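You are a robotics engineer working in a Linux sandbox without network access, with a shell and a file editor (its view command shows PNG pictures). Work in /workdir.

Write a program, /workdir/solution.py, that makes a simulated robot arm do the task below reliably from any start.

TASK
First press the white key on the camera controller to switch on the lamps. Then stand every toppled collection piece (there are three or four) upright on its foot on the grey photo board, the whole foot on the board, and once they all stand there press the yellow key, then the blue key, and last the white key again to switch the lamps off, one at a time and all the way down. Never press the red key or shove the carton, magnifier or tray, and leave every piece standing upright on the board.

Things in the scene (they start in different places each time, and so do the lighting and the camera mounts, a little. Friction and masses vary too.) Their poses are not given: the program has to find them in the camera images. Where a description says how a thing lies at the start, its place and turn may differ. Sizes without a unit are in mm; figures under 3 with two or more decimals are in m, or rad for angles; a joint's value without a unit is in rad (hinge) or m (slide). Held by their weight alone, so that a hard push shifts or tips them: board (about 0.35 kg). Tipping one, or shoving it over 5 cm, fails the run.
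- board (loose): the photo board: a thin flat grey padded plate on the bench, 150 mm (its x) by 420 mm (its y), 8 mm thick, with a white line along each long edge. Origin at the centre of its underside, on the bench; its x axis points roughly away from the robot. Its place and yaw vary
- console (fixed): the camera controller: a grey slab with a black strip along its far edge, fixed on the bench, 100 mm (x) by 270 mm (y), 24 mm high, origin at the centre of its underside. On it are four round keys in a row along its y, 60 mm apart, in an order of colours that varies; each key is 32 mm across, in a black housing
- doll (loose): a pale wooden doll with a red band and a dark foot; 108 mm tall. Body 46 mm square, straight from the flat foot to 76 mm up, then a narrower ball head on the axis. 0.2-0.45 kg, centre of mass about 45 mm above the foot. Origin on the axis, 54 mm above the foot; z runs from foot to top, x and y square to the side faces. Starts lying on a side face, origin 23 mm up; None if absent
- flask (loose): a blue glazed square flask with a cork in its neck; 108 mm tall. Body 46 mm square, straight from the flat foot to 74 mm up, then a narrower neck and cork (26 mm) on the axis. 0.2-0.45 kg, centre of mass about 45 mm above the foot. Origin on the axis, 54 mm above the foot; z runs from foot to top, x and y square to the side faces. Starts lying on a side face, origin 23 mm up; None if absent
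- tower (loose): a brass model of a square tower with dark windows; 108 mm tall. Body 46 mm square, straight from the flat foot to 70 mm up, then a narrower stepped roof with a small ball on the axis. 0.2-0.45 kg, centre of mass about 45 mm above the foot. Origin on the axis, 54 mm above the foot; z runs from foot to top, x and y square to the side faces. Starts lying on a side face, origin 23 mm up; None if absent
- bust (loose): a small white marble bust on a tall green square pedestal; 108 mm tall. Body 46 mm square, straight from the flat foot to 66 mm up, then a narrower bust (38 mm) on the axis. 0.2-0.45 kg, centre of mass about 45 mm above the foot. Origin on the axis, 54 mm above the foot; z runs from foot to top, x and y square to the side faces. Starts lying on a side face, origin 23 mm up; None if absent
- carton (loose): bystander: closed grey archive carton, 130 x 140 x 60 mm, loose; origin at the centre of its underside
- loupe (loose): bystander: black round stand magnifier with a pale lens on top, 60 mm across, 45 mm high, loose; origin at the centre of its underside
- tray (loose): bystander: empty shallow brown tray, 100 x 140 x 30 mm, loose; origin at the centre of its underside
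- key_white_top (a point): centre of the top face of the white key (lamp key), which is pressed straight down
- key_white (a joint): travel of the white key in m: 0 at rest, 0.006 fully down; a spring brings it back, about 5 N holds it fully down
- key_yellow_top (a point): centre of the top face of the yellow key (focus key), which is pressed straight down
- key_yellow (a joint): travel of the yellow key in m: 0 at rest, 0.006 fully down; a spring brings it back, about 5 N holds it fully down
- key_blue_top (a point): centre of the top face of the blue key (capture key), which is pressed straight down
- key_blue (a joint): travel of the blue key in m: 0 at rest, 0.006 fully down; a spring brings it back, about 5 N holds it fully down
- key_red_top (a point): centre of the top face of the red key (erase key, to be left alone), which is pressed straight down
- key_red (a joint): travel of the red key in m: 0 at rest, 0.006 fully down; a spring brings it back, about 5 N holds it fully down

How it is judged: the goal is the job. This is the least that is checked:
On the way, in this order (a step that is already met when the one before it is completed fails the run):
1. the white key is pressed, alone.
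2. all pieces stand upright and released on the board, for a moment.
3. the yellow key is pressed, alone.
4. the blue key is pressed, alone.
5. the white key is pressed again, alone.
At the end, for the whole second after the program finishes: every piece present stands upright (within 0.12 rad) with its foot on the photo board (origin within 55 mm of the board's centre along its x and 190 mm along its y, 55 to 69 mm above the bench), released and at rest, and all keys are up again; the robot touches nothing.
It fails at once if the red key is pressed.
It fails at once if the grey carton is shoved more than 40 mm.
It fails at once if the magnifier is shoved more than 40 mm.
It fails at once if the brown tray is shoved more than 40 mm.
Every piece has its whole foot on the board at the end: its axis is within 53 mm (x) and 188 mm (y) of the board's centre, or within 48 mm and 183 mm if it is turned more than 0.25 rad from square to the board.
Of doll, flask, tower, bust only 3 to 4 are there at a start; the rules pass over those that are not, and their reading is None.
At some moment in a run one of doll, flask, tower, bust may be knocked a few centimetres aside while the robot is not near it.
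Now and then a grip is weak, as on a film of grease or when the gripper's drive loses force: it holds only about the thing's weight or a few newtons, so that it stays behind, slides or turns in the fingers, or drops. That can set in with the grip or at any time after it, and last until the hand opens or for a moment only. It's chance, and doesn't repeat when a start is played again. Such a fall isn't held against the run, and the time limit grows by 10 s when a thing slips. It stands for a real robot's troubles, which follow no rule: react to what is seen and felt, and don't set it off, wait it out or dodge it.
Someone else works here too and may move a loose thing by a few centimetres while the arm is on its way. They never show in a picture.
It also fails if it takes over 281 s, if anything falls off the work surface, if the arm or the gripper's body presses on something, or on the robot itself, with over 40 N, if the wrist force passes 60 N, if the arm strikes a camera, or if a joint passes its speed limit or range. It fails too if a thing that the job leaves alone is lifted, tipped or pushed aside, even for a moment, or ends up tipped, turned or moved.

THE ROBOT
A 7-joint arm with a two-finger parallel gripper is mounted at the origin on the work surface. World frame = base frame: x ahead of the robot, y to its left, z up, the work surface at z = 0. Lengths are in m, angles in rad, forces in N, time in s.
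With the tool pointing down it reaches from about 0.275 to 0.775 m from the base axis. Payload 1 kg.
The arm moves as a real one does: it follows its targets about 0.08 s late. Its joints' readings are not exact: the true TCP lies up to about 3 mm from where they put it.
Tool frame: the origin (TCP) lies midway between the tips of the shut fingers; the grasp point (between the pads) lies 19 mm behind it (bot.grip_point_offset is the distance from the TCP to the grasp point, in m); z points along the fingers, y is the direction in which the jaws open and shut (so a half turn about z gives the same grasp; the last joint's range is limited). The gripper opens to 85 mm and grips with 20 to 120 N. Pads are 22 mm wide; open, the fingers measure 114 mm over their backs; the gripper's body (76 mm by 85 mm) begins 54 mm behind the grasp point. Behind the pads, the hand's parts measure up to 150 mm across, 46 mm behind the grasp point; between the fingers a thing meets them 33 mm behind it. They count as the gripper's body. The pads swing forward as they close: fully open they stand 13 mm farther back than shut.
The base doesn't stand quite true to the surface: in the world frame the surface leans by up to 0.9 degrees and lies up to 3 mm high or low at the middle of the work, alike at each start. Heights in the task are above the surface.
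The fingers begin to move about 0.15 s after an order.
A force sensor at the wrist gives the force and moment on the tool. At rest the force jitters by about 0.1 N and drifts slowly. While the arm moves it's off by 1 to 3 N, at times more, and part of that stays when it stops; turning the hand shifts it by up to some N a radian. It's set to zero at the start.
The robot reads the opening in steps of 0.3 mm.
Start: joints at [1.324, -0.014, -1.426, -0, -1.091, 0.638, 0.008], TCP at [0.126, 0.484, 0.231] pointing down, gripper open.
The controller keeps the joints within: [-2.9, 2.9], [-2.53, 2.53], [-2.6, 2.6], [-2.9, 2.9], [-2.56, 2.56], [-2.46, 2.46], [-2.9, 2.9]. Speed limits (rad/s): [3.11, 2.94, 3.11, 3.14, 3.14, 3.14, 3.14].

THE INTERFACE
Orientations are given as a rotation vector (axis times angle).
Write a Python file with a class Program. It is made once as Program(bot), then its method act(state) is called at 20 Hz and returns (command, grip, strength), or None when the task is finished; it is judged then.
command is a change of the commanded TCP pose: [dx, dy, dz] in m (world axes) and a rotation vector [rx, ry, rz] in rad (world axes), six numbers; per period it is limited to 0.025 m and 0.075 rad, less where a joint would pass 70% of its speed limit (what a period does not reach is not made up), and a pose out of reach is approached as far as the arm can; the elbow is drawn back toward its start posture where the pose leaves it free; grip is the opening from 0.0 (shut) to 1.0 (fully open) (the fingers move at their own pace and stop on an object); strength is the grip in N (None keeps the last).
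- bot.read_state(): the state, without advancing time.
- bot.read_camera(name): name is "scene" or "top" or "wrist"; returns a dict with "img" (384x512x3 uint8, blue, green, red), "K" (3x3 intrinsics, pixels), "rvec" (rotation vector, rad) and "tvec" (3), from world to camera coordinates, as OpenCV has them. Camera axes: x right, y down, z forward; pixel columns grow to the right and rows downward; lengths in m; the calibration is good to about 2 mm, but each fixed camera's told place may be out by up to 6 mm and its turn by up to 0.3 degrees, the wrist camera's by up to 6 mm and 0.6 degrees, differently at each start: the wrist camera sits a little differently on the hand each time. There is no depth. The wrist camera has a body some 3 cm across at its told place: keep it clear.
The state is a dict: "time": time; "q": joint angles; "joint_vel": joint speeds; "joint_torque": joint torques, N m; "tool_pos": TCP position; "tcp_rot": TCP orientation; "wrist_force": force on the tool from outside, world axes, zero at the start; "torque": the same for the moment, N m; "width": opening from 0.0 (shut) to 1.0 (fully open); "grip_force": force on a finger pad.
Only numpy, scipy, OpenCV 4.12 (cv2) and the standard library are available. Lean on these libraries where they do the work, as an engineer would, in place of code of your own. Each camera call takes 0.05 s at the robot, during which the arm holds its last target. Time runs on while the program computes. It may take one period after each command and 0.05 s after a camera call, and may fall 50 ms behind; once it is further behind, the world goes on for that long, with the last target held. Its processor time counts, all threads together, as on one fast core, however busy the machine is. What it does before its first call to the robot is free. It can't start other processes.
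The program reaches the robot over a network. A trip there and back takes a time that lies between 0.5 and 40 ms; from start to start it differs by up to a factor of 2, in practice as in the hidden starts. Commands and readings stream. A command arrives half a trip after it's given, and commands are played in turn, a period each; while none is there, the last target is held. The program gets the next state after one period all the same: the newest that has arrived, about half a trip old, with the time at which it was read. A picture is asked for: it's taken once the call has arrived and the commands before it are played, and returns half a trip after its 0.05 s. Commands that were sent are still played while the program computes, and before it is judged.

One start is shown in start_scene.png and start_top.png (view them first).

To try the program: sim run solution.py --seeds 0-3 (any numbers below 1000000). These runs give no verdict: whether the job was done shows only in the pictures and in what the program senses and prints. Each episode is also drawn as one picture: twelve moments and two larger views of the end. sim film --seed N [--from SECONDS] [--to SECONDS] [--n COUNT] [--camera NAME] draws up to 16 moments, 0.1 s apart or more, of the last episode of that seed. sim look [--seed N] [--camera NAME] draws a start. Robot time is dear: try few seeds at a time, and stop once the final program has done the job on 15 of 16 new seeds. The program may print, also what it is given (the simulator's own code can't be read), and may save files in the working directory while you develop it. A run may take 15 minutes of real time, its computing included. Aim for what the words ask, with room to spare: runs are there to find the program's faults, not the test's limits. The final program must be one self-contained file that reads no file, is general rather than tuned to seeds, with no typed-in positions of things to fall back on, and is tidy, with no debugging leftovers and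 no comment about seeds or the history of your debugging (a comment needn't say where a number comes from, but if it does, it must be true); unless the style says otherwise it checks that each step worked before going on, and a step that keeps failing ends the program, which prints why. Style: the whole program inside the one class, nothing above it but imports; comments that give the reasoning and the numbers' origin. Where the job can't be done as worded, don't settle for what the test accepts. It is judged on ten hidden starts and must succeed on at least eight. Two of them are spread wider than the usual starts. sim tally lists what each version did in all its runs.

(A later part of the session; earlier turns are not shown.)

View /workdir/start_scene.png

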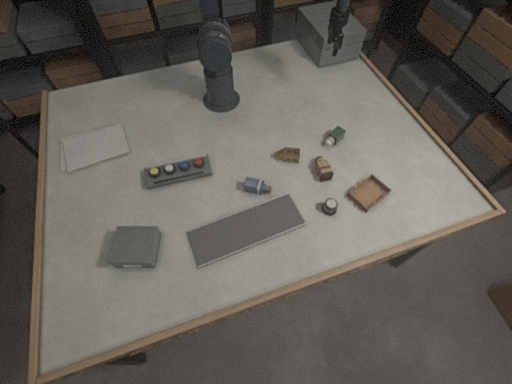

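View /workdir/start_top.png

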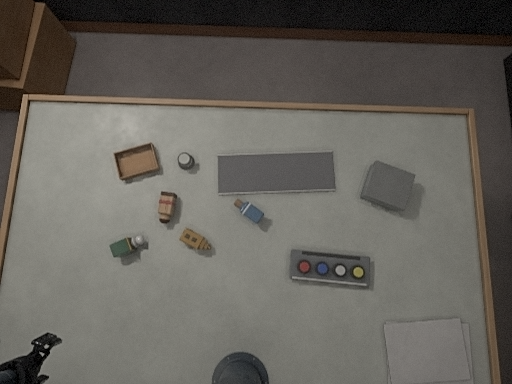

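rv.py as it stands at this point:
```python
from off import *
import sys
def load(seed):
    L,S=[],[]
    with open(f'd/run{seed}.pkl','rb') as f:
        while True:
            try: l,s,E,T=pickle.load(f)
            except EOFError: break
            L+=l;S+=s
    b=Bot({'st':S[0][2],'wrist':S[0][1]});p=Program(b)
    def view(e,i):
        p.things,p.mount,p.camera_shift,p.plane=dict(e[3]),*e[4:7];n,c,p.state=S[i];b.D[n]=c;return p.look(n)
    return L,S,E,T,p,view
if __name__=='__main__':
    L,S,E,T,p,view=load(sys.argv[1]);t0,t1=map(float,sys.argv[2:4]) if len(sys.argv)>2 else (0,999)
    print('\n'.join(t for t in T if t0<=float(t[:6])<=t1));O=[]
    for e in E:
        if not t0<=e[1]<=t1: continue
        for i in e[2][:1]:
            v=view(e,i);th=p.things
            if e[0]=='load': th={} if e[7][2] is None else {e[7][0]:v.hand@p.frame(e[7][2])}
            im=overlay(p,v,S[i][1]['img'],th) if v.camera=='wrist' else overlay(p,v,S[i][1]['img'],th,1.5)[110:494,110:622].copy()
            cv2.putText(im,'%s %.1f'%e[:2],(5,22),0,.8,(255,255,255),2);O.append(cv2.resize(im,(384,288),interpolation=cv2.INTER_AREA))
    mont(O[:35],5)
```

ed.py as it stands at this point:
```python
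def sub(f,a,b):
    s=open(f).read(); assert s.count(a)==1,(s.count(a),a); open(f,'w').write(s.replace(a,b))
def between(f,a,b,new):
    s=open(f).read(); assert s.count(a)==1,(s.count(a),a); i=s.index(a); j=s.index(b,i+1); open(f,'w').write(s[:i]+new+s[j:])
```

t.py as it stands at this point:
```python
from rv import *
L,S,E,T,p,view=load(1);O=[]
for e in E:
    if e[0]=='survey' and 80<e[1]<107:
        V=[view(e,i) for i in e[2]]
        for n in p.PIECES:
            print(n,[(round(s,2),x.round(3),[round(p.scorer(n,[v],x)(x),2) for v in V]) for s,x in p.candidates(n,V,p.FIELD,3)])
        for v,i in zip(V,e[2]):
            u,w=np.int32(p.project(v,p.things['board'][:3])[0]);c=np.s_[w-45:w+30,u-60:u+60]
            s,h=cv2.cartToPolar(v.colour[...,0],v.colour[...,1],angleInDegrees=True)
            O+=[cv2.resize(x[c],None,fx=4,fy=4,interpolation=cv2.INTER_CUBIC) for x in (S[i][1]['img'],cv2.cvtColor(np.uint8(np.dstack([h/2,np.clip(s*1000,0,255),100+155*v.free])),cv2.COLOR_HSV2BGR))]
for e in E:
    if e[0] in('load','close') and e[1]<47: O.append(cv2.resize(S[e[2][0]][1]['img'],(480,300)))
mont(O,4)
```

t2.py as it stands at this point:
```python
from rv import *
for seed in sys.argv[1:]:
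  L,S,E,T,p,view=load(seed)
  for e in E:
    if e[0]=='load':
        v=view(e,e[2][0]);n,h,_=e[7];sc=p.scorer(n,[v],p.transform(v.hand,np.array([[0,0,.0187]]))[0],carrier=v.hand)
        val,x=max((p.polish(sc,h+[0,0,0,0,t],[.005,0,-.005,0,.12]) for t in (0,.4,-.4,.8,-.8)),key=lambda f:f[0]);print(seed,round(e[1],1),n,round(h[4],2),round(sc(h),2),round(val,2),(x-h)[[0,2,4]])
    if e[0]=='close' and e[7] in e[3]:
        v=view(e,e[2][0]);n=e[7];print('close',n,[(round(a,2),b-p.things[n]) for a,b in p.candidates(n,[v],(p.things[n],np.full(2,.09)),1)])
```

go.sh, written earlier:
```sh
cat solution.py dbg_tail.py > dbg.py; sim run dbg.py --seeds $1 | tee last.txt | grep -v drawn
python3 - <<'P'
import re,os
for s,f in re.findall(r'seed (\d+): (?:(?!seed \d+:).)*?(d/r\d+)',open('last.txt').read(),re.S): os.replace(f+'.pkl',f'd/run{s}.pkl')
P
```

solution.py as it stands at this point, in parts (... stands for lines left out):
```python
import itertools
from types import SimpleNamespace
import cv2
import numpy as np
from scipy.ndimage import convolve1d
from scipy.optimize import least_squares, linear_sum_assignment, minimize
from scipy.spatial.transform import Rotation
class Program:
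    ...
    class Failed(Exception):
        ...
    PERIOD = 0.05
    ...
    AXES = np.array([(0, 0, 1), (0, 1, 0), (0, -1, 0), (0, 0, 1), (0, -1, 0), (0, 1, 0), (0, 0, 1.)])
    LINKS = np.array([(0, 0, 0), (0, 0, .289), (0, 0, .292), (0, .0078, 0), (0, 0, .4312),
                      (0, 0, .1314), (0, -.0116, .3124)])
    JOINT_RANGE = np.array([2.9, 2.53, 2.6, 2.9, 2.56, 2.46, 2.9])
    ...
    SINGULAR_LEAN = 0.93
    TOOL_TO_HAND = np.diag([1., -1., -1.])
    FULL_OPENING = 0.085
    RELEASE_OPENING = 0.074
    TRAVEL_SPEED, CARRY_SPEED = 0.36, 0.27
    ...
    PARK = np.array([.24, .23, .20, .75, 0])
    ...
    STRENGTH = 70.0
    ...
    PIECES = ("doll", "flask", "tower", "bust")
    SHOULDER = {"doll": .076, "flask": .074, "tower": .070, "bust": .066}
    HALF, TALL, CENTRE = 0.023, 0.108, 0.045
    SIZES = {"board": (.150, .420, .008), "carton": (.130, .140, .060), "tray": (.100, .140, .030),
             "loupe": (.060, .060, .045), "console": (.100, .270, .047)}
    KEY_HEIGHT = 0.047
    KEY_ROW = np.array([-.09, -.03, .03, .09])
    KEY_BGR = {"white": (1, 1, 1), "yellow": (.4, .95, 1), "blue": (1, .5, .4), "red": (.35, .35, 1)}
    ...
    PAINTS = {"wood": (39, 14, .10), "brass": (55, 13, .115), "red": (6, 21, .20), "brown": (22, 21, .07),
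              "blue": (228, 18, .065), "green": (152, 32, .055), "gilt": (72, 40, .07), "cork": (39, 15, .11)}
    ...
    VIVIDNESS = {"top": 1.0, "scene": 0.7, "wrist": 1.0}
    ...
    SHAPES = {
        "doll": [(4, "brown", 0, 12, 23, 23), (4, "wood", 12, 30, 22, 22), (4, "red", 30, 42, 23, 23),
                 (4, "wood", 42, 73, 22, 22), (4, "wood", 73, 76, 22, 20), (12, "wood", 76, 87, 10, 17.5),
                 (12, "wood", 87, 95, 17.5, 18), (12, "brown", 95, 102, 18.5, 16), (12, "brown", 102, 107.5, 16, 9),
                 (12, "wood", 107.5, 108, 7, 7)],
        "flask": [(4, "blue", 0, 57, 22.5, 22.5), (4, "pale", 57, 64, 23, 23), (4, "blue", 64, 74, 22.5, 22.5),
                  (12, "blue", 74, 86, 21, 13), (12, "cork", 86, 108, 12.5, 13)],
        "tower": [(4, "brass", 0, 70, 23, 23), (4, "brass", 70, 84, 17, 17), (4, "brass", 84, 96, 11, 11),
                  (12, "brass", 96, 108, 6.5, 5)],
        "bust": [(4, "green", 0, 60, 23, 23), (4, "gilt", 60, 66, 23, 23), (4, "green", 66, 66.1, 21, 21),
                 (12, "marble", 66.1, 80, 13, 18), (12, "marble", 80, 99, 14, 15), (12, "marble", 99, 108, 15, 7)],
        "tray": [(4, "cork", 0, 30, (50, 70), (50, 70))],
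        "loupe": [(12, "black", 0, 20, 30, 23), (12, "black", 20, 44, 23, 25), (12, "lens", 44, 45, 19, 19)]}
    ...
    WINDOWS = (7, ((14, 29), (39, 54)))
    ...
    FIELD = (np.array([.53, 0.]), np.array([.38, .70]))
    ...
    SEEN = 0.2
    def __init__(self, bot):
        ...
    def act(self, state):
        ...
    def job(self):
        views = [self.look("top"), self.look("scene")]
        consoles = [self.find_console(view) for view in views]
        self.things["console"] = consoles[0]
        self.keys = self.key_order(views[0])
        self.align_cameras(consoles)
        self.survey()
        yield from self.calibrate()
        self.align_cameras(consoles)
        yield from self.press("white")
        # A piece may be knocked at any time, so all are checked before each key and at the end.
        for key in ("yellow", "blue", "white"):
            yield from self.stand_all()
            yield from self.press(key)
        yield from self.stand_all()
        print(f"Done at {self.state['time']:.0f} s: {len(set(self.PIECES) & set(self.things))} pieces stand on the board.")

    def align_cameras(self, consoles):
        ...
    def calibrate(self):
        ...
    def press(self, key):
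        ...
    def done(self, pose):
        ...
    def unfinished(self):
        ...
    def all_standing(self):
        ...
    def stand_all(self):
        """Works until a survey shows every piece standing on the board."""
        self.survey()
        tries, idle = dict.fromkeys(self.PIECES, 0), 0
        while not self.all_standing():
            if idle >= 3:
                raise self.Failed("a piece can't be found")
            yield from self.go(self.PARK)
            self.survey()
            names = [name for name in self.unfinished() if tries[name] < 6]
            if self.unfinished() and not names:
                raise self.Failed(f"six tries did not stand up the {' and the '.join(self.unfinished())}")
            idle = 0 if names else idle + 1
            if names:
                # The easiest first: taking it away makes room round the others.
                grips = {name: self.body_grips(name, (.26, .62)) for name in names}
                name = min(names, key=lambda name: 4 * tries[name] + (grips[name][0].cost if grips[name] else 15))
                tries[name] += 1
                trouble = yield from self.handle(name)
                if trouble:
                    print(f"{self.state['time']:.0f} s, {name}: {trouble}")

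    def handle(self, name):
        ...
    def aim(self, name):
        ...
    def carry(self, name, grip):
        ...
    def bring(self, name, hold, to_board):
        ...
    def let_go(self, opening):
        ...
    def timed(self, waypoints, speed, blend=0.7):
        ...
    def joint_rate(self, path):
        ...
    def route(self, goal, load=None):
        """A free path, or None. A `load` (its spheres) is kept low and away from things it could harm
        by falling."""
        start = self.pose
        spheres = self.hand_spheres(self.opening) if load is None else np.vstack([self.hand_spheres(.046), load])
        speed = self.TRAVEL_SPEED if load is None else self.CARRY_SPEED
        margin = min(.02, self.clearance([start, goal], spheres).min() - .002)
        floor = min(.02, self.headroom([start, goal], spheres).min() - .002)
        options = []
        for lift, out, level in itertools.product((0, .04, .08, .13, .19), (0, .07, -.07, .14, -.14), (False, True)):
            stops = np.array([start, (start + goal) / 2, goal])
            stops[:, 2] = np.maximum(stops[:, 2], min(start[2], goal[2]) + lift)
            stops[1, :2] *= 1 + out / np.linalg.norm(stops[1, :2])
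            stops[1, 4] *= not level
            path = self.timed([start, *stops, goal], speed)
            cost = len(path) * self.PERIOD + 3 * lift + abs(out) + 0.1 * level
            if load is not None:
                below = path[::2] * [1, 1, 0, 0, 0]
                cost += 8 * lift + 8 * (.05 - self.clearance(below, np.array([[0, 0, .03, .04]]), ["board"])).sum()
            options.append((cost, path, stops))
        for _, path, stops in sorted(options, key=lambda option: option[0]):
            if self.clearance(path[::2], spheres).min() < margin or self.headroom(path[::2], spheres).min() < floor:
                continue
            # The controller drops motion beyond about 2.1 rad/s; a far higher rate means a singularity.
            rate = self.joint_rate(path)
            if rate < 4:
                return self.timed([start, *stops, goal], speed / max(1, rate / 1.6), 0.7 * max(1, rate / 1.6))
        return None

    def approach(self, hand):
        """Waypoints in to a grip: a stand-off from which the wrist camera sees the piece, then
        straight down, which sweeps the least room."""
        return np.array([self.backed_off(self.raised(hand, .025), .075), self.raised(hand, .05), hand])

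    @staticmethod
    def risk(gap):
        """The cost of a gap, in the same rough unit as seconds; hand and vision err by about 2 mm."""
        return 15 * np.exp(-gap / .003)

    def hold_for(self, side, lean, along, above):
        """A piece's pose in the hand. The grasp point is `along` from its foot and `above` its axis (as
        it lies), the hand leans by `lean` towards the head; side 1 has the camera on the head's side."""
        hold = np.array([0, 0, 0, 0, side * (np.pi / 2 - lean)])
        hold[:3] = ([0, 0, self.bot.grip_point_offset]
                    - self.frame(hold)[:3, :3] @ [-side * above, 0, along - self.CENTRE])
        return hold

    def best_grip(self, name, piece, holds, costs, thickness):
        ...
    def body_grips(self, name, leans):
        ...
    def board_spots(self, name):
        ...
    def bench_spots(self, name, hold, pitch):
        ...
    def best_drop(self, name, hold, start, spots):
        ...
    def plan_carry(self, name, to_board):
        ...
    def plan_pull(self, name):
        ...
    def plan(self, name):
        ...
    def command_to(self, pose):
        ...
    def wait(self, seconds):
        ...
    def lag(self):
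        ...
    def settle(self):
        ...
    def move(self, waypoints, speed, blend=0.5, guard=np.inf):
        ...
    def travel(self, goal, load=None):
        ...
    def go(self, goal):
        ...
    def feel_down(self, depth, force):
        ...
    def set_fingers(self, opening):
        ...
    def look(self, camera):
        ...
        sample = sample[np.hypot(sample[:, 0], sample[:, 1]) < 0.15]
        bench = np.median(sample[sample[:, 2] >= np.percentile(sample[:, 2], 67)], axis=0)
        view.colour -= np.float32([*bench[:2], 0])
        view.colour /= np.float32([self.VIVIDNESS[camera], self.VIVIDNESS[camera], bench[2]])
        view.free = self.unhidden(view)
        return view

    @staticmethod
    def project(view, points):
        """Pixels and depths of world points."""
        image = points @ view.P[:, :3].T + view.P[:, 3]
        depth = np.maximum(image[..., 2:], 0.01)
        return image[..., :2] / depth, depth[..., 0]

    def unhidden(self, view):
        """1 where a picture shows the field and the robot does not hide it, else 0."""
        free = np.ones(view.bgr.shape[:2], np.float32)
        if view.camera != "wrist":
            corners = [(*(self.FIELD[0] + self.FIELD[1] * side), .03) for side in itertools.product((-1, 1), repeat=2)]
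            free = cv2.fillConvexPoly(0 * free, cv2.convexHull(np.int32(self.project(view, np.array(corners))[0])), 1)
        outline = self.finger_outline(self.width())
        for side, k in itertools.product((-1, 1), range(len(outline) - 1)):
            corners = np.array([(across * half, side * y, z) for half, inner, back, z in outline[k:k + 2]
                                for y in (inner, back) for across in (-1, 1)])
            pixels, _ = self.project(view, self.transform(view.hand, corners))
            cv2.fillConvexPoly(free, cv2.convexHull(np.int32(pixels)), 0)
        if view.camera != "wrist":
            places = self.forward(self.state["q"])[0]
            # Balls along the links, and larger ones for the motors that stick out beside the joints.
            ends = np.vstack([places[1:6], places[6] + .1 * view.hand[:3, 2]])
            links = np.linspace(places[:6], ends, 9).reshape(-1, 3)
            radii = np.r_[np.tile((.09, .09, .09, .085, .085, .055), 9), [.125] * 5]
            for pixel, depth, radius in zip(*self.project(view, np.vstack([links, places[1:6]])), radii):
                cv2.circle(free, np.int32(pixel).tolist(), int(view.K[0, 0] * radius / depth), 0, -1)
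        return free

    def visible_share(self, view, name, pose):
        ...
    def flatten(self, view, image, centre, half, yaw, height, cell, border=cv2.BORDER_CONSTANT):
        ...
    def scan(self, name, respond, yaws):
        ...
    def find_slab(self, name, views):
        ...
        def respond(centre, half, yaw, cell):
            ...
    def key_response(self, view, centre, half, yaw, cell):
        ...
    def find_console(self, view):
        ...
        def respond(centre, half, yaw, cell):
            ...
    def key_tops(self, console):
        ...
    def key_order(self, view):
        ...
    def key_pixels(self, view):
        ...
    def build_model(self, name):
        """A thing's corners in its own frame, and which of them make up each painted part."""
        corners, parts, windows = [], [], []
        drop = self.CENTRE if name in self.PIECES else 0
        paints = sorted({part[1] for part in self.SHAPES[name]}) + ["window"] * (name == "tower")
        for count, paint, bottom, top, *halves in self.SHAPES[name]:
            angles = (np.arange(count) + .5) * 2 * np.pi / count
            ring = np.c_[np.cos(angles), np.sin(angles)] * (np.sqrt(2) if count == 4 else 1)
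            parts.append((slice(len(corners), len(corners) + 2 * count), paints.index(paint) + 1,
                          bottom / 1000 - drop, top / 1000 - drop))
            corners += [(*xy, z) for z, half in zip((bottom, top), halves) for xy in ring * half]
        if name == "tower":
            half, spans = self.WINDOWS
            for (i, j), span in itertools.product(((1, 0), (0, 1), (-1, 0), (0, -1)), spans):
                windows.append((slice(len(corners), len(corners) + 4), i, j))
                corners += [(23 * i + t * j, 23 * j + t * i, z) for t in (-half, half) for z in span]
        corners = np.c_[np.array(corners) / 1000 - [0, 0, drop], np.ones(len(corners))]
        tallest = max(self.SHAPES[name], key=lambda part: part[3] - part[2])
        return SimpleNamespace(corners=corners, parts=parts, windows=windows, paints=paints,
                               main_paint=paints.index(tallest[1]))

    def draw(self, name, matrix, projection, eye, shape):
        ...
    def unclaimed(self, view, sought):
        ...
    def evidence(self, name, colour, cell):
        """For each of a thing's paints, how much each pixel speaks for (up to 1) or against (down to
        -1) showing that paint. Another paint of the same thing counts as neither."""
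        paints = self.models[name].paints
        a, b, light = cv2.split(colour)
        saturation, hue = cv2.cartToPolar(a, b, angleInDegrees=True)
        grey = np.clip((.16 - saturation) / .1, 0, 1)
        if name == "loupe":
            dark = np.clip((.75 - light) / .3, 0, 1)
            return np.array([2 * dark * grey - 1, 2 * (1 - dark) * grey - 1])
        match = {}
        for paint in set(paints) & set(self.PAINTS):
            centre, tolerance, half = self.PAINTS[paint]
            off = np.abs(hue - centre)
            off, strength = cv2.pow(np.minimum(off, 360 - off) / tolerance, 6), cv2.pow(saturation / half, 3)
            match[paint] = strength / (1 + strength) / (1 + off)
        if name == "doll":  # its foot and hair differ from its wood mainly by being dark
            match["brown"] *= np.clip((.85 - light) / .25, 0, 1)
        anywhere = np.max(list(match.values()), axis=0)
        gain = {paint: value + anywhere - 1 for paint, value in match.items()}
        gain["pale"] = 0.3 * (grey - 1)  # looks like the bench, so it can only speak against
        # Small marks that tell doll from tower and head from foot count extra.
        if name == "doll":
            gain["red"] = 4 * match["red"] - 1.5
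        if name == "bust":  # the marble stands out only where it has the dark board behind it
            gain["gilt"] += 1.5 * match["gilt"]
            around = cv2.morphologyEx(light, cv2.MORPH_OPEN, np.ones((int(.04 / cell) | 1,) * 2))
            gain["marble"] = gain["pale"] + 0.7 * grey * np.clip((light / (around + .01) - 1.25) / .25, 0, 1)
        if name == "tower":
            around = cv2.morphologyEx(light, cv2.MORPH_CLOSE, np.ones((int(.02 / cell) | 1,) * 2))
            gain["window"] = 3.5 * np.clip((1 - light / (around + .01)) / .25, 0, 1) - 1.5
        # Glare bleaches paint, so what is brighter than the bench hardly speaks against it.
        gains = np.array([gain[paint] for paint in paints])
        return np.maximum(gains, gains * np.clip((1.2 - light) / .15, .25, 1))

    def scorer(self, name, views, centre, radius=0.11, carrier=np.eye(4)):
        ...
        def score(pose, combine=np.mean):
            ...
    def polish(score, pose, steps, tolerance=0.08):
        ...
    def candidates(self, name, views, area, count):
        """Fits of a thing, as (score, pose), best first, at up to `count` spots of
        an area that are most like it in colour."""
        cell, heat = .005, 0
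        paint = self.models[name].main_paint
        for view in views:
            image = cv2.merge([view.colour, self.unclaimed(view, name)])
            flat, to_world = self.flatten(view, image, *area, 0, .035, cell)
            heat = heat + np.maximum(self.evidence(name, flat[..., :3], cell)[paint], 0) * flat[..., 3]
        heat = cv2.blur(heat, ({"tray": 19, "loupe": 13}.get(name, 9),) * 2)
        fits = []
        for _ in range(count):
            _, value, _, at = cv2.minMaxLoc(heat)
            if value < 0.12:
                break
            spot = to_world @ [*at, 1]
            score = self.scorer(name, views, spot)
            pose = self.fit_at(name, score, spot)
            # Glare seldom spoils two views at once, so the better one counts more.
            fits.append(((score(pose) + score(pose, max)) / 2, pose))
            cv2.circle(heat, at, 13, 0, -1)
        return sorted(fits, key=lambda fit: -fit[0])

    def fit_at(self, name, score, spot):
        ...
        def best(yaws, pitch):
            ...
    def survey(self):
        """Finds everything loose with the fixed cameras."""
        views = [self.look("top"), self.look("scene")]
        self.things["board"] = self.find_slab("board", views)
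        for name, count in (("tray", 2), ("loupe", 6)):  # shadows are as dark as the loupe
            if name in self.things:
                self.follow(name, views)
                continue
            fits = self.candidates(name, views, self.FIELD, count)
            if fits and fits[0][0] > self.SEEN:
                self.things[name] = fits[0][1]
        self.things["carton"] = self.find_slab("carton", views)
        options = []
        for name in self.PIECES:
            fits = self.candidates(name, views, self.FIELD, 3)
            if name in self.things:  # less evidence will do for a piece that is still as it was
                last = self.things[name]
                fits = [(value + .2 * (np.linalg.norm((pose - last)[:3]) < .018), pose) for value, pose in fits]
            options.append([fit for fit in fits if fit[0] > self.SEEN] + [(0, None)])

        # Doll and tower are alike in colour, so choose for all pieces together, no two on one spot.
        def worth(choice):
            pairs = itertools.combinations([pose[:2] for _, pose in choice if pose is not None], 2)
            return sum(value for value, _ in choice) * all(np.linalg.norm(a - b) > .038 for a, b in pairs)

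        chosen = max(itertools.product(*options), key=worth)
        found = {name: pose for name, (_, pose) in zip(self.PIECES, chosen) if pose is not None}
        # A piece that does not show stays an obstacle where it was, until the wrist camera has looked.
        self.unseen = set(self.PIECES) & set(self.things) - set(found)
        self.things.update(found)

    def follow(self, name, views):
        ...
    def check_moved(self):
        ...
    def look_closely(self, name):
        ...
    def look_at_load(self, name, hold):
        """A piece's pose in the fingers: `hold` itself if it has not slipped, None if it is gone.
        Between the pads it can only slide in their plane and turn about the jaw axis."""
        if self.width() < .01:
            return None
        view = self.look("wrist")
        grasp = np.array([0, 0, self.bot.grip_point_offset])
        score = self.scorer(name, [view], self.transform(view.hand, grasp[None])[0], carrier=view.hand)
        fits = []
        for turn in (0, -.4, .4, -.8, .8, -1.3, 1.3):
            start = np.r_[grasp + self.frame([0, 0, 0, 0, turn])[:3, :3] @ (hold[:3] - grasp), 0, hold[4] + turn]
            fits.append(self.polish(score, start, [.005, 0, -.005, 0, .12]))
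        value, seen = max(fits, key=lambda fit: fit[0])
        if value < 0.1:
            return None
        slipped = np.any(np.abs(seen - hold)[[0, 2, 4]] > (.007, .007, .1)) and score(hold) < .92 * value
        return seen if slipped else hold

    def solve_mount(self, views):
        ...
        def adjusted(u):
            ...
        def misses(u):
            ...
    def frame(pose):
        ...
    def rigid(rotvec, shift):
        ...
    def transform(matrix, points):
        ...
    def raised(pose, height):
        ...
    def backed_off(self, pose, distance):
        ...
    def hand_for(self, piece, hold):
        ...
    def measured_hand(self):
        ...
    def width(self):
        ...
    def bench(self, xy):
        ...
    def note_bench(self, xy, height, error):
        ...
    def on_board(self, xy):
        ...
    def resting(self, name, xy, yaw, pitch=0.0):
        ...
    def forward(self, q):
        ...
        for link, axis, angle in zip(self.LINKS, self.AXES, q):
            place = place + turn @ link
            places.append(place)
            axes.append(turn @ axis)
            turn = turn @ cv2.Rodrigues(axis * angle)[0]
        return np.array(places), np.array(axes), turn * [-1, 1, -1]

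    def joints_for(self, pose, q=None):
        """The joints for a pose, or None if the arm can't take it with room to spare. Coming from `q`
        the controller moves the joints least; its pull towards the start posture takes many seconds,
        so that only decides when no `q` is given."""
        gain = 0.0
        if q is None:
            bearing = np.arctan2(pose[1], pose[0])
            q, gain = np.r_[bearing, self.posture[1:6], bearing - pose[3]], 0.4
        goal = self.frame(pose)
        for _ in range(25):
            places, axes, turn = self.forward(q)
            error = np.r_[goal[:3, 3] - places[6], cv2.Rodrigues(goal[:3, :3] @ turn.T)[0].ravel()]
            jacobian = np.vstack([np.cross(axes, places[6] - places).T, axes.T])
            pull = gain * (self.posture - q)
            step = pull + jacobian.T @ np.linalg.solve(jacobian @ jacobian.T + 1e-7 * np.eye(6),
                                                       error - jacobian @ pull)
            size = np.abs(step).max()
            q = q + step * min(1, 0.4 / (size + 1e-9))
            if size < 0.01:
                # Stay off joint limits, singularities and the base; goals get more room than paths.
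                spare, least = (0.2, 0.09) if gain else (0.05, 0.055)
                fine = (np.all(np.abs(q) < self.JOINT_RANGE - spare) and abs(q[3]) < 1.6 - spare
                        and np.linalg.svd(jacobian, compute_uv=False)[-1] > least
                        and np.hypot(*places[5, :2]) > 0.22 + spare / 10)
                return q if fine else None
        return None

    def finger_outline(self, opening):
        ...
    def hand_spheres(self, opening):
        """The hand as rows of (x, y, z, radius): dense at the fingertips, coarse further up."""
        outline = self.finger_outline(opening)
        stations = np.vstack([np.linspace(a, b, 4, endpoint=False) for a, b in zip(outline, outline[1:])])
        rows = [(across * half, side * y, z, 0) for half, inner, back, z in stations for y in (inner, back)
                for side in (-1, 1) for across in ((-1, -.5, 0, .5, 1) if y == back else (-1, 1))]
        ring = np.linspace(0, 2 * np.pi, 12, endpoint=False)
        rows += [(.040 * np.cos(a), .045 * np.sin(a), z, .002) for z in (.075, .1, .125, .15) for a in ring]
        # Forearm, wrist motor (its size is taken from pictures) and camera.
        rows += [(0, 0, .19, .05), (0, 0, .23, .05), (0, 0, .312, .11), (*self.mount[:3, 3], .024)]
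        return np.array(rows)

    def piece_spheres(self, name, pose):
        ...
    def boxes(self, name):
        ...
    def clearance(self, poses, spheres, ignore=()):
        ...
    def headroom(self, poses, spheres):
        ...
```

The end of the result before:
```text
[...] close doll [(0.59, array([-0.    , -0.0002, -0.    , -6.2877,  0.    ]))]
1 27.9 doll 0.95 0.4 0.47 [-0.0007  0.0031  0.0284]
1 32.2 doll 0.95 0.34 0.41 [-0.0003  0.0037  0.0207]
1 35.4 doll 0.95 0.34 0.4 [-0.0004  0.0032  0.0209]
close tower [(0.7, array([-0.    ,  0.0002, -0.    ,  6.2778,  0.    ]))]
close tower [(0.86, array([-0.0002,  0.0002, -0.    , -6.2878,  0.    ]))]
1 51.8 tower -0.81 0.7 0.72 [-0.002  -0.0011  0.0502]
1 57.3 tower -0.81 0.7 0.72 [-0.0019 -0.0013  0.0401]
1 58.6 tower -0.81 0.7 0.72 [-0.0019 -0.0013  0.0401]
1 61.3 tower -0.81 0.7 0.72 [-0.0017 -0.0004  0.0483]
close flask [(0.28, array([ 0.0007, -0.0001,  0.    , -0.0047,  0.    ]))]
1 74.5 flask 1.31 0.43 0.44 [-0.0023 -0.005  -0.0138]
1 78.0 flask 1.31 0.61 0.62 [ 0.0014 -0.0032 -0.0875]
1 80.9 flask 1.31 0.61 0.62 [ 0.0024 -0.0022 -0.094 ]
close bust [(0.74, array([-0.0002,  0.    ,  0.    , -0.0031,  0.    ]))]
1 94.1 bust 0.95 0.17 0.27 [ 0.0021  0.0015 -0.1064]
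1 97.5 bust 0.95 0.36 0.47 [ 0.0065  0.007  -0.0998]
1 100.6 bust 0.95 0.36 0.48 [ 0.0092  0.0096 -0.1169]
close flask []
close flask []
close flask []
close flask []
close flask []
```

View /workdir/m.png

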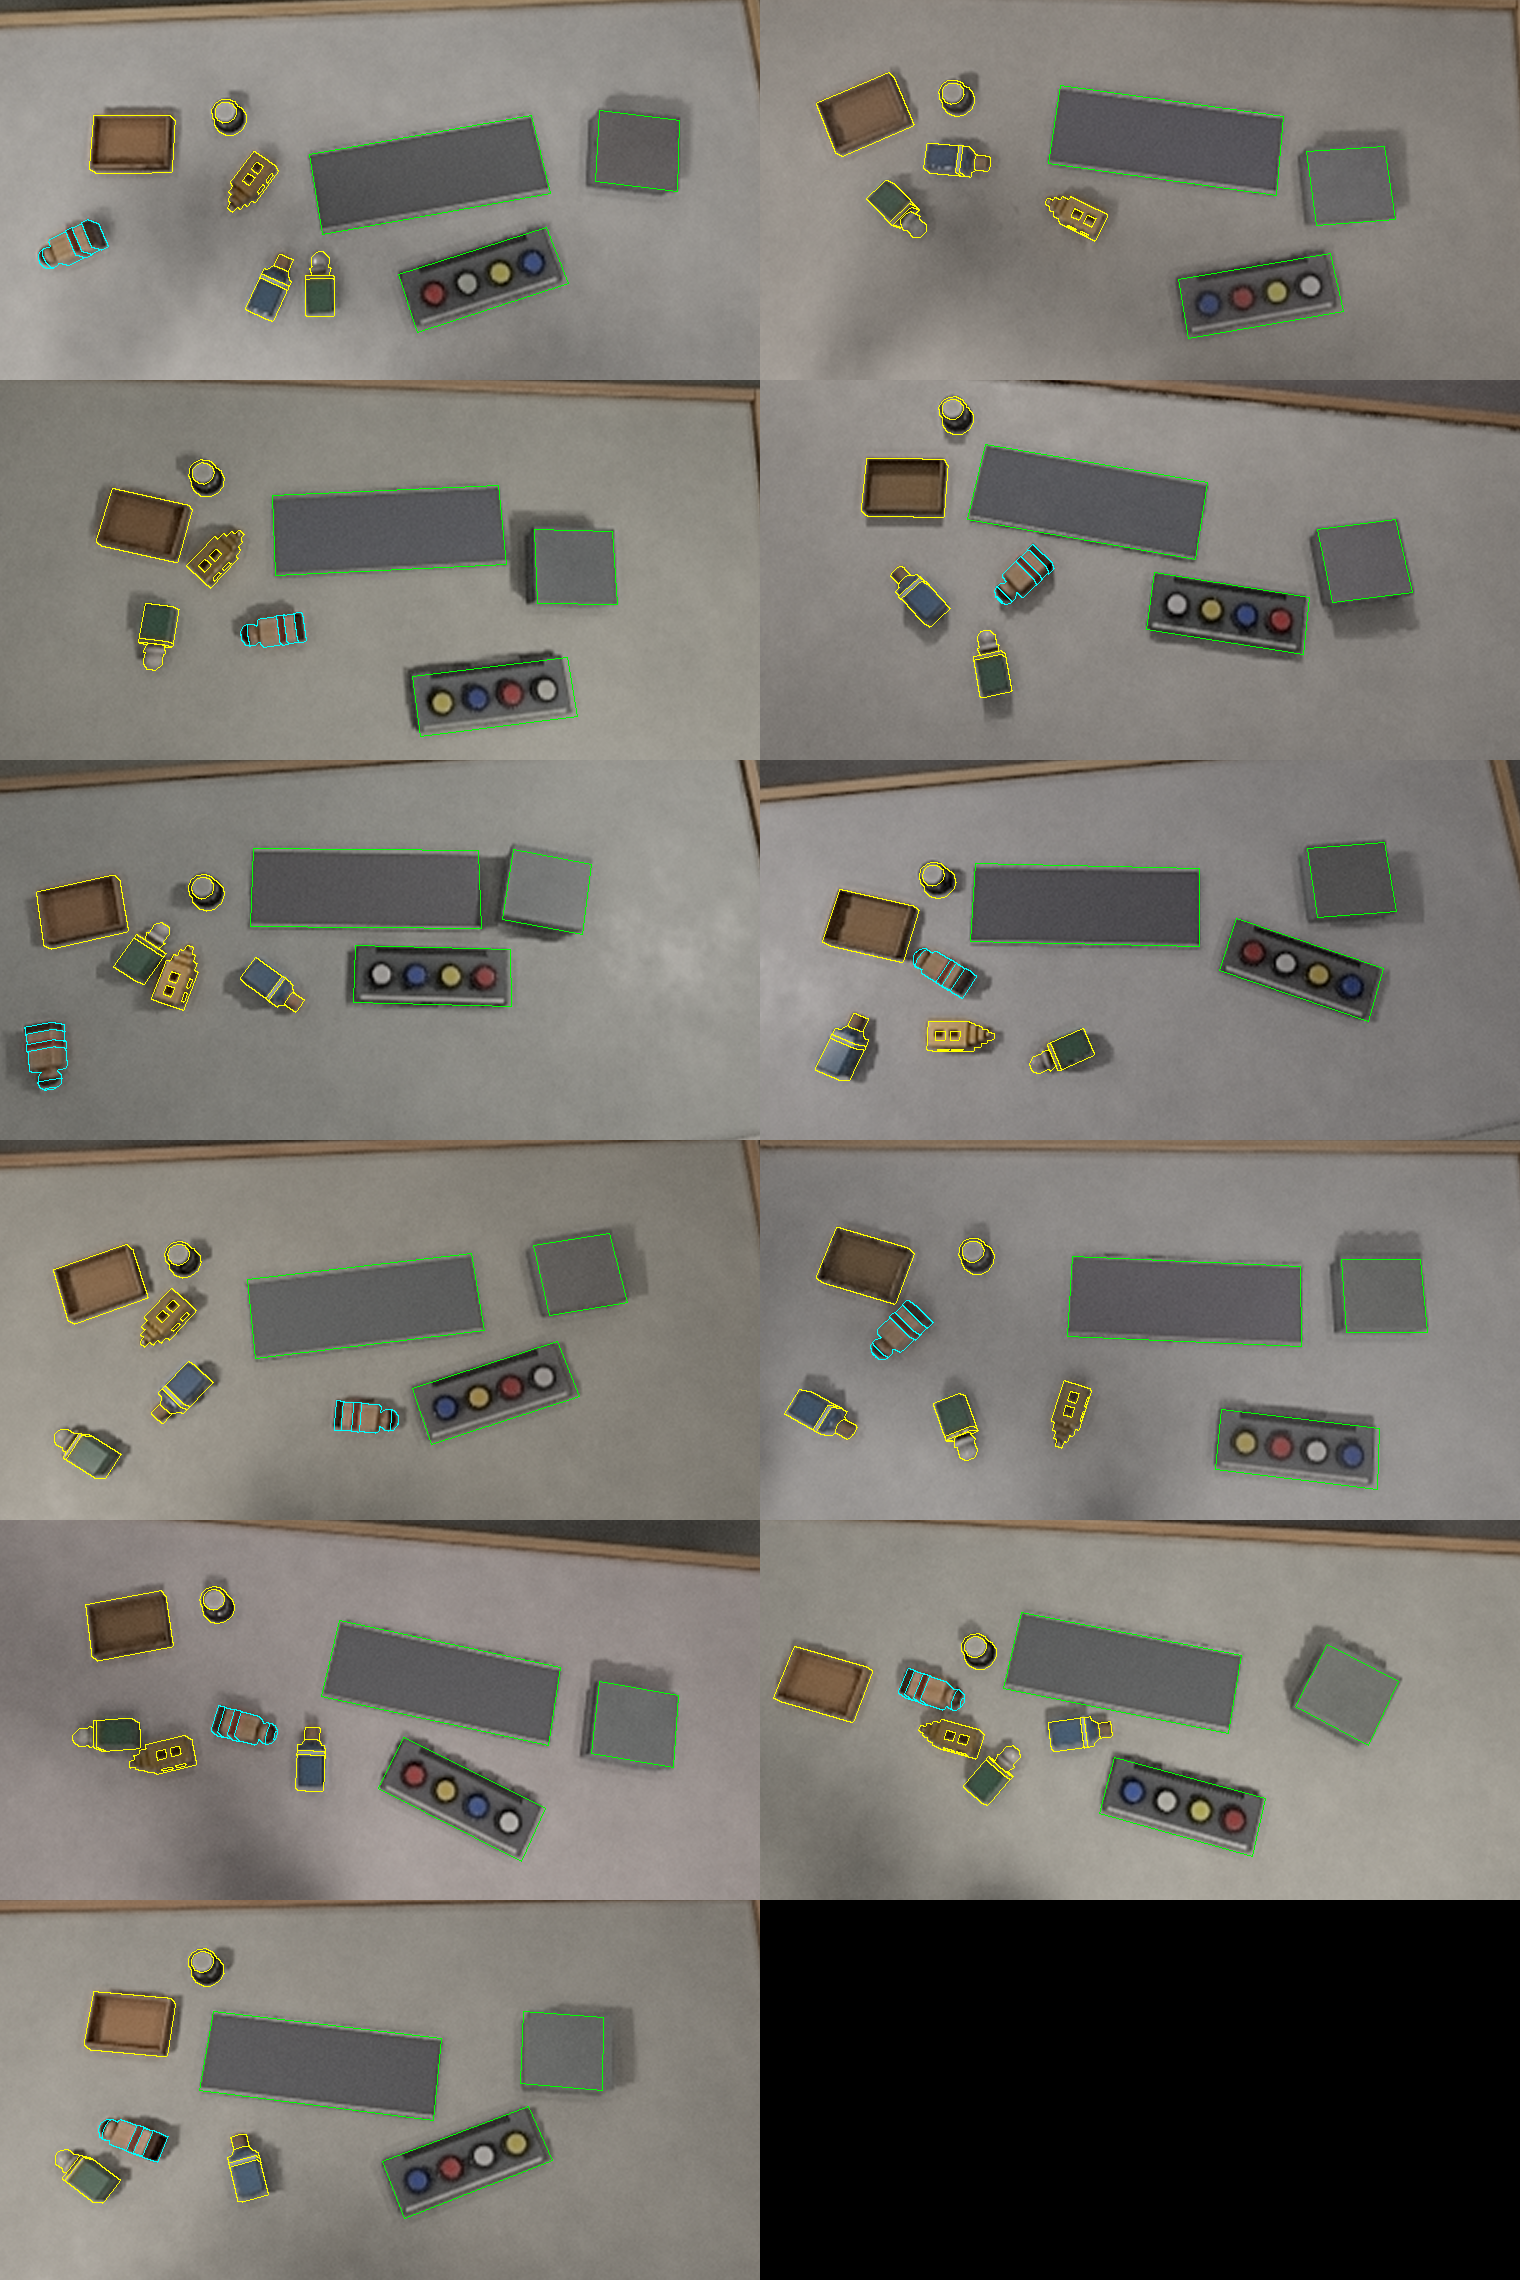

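```bash
cd /workdir; cat > t3.py <<'E'
from rv import *
L,S,E,T,p,view=load(1);O=[]
for e in E:
    if e[0] in('survey','moved') and 15<e[1]<60:
        for i in e[2]:
            v=view(e,i);im=S[i][1]['img'].copy();im[cv2.Canny(np.uint8(v.free*255),50,100)>0]=(0,0,255);O.append(im)
mont(O,4)
E
python3 t3.py
```

View /workdir/m.png

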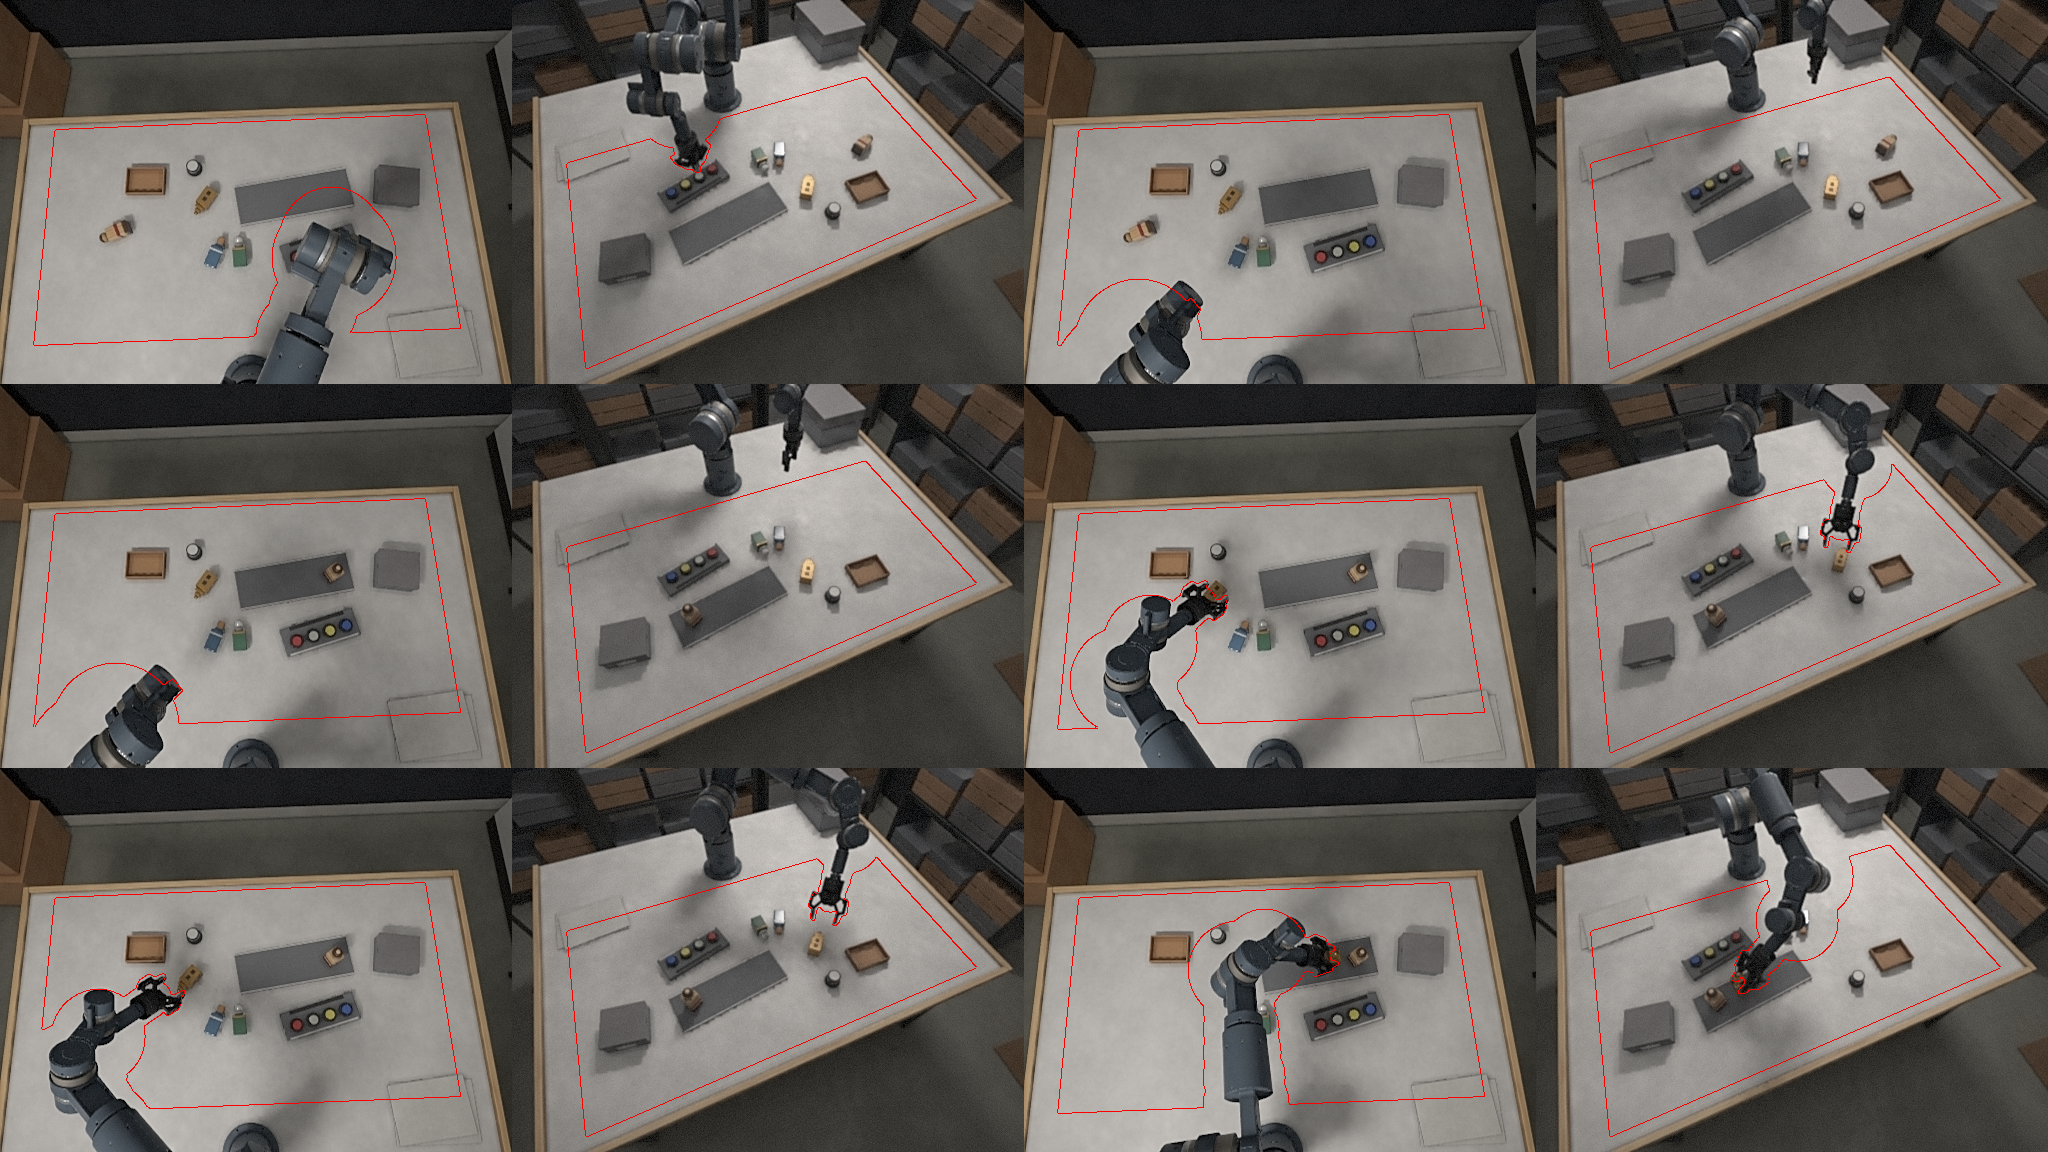

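```bash
cd /workdir; cat > e.py <<'E'
from ed import *
f='solution.py'
between(f,'            places = self.forward(self.state["q"])[0]','                cv2.circle(free','''            # Balls along the links and round the motors, a little oversize.
            places, axes, _ = self.forward(self.state["q"])
            ends = np.vstack([places[1:6], places[6] + .1 * view.hand[:3, 2]])
            motors = self.motor_spheres(places, axes)
            centres = np.vstack([*np.linspace(places[:6], ends, 9), motors[:, :3]])
            radii = np.r_[np.tile((.09, .11, .11, .085, .085, .055), 9), motors[:, 3] + .025]
            for pixel, depth, radius in zip(*self.project(view, centres), radii):
''')
sub(f,'''    def joints_for(''','''    @staticmethod
    def motor_spheres(places, axes):
        """The motors of joints 5 and 6, which stick out sideways; sizes are measured in pictures."""
        return np.array([(*places[4] + .05 * axes[4], .075), (*places[4] - .05 * axes[4], .075),
                         (*places[5] - .09 * axes[5], .065)])

    def joints_for(''')
sub(f,'''                return q if fine else None
''','''                motors = self.motor_spheres(places, axes)
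                lowest = np.min(motors[:, 2] - motors[:, 3])
                if fine and lowest < .15:  # low enough to meet a standing piece
                    fine = min(lowest, self.clearance(np.zeros(5), motors)[0]) > .01 + spare / 10
                return q if fine else None
''')
sub(f,'(0, 0, .312, .11)','(0, 0, .312, .07)')
sub(f,'Forearm, wrist motor (its size is taken from pictures) and camera.','The last link, the wrist and the camera.')
between(f,'        if name == "bust":  # the marble','        if name == "tower":\n            around','''        if name == "bust":
            gain["gilt"] += 1.5 * match["gilt"]
            gain["marble"] = gain["pale"]
        if name == "bust" and cell > .001:  # seen from afar on the dark board, its head is a bright spot
            around = cv2.morphologyEx(light, cv2.MORPH_OPEN, np.ones((int(.04 / cell) | 1,) * 2))
            gain["marble"] += 0.7 * grey * np.clip((light / (around + .01) - 1.25) / .25, 0, 1)
''')
sub(f,'''            fits.append(((score(pose) + score(pose, max)) / 2, pose))''','''            value = (score(pose) + score(pose, max)) / 2
            # Less evidence will do for a thing that is still as it was.
            if name in self.things and np.linalg.norm((pose - self.things[name])[:3]) < .018:
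                value += .15
            fits.append((value, pose))''')
between(f,'        options = []\n        for name in self.PIECES:','        # Doll and tower are alike','''        options = [[fit for fit in self.candidates(name, views, self.FIELD, 3) if fit[0] > self.SEEN] + [(0, None)]
                   for name in self.PIECES]

''')
sub(f,'if value < 0.1:\n','if value < 0.05:\n')
sub(f,'''        self.survey()
        tries, idle''','''        if not self.unfinished():
            self.survey()
        tries, idle''')
E
python3 e.py; python3 t.py | grep flask; python3 t2.py 1 | grep bust; python3 pl.py | grep -E "None|NONE|False|pull"; bash go.sh 1,2,12
```

```text
flask [(0.35, array([ 0.61 , -0.14 ,  0.054,  0.305,  0.   ]), [0.2, 0.38])]
flask [(0.24, array([ 0.644, -0.173,  0.054,  0.079,  0.   ]), [-0.06, 0.33])]
close bust [(0.75, array([ 0.0001, -0.0001,  0.    ,  0.0107,  0.    ]))]
1 94.1 bust 0.95 0.13 0.2 [ 0.0064  0.0064 -0.0976]
1 97.5 bust 0.95 0.14 0.23 [ 0.0039  0.005  -0.069 ]
1 100.6 bust 0.95 0.14 0.23 [ 0.0079  0.0078 -0.1144]
seed 1: ran (130.97 s, 10.32 s of it while the program computed)
  peaks (forces smoothed over 0.04 s; joint_speed as a share of its limit): {'wrist_N': 29.72, 'joint_speed': 0.56}; upsets: ['tower knocked at 41.4 s']
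  printed:
    d/r60517767
    105 s, bust: it slipped in the fingers and was set down as it hung
    Done at 129 s: 4 pieces stand on the board.
seed 2: stopped at 194.92 s: the program stopped with an error, or used up its computing time (194.92 s, 17.41 s of it while the program computed)
  peaks (forces smoothed over 0.04 s; joint_speed as a share of its limit): {'wrist_N': 16.84, 'joint_speed': 0.56}; upsets: ['doll was moved 19 mm at 21.8 s', 'bust knocked at 62.5 s']
  printed:
    Traceback (most recent call last):
      File "/workdir/dbg.py", line 1258, in act
        with open(f+'.pkl','ab' if n[0] else 'wb') as o: pickle.dump((s.log[n[0]:],s.shots[n[1]:],s.ev,s.txt),o)
                                                         ~~~~~~~~~~~^^^^^^^^^^^^^^^^^^^^^^^^^^^^^^^^^^^^^^^^^^^^
    OSError: [Errno 27] File too large
    d/r62663121
    42 s, flask: it slipped in the fingers and was set down as it hung
    86 s, tower: it slipped in the fingers and was set down as it hung
seed 12: stopped at 162.94 s: the program stopped with an error, or used up its computing time (162.94 s, 13.83 s of it while the program computed)
  peaks (forces smoothed over 0.04 s; joint_speed as a share of its limit): {'wrist_N': 22.3, 'joint_speed': 0.51}; upsets: ['flask knocked at 15.7 s']
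  printed:
    Traceback (most recent call last):
      File "/workdir/dbg.py", line 1258, in act
        with open(f+'.pkl','ab' if n[0] else 'wb') as o: pickle.dump((s.log[n[0]:],s.shots[n[1]:],s.ev,s.txt),o)
                                                         ~~~~~~~~~~~^^^^^^^^^^^^^^^^^^^^^^^^^^^^^^^^^^^^^^^^^^^^
    OSError: [Errno 27] File too large
    d/r61155731
    41 s, doll: it slipped in the fingers and was set down as it hung
    140 s, bust: lost hold of it
3 run
```

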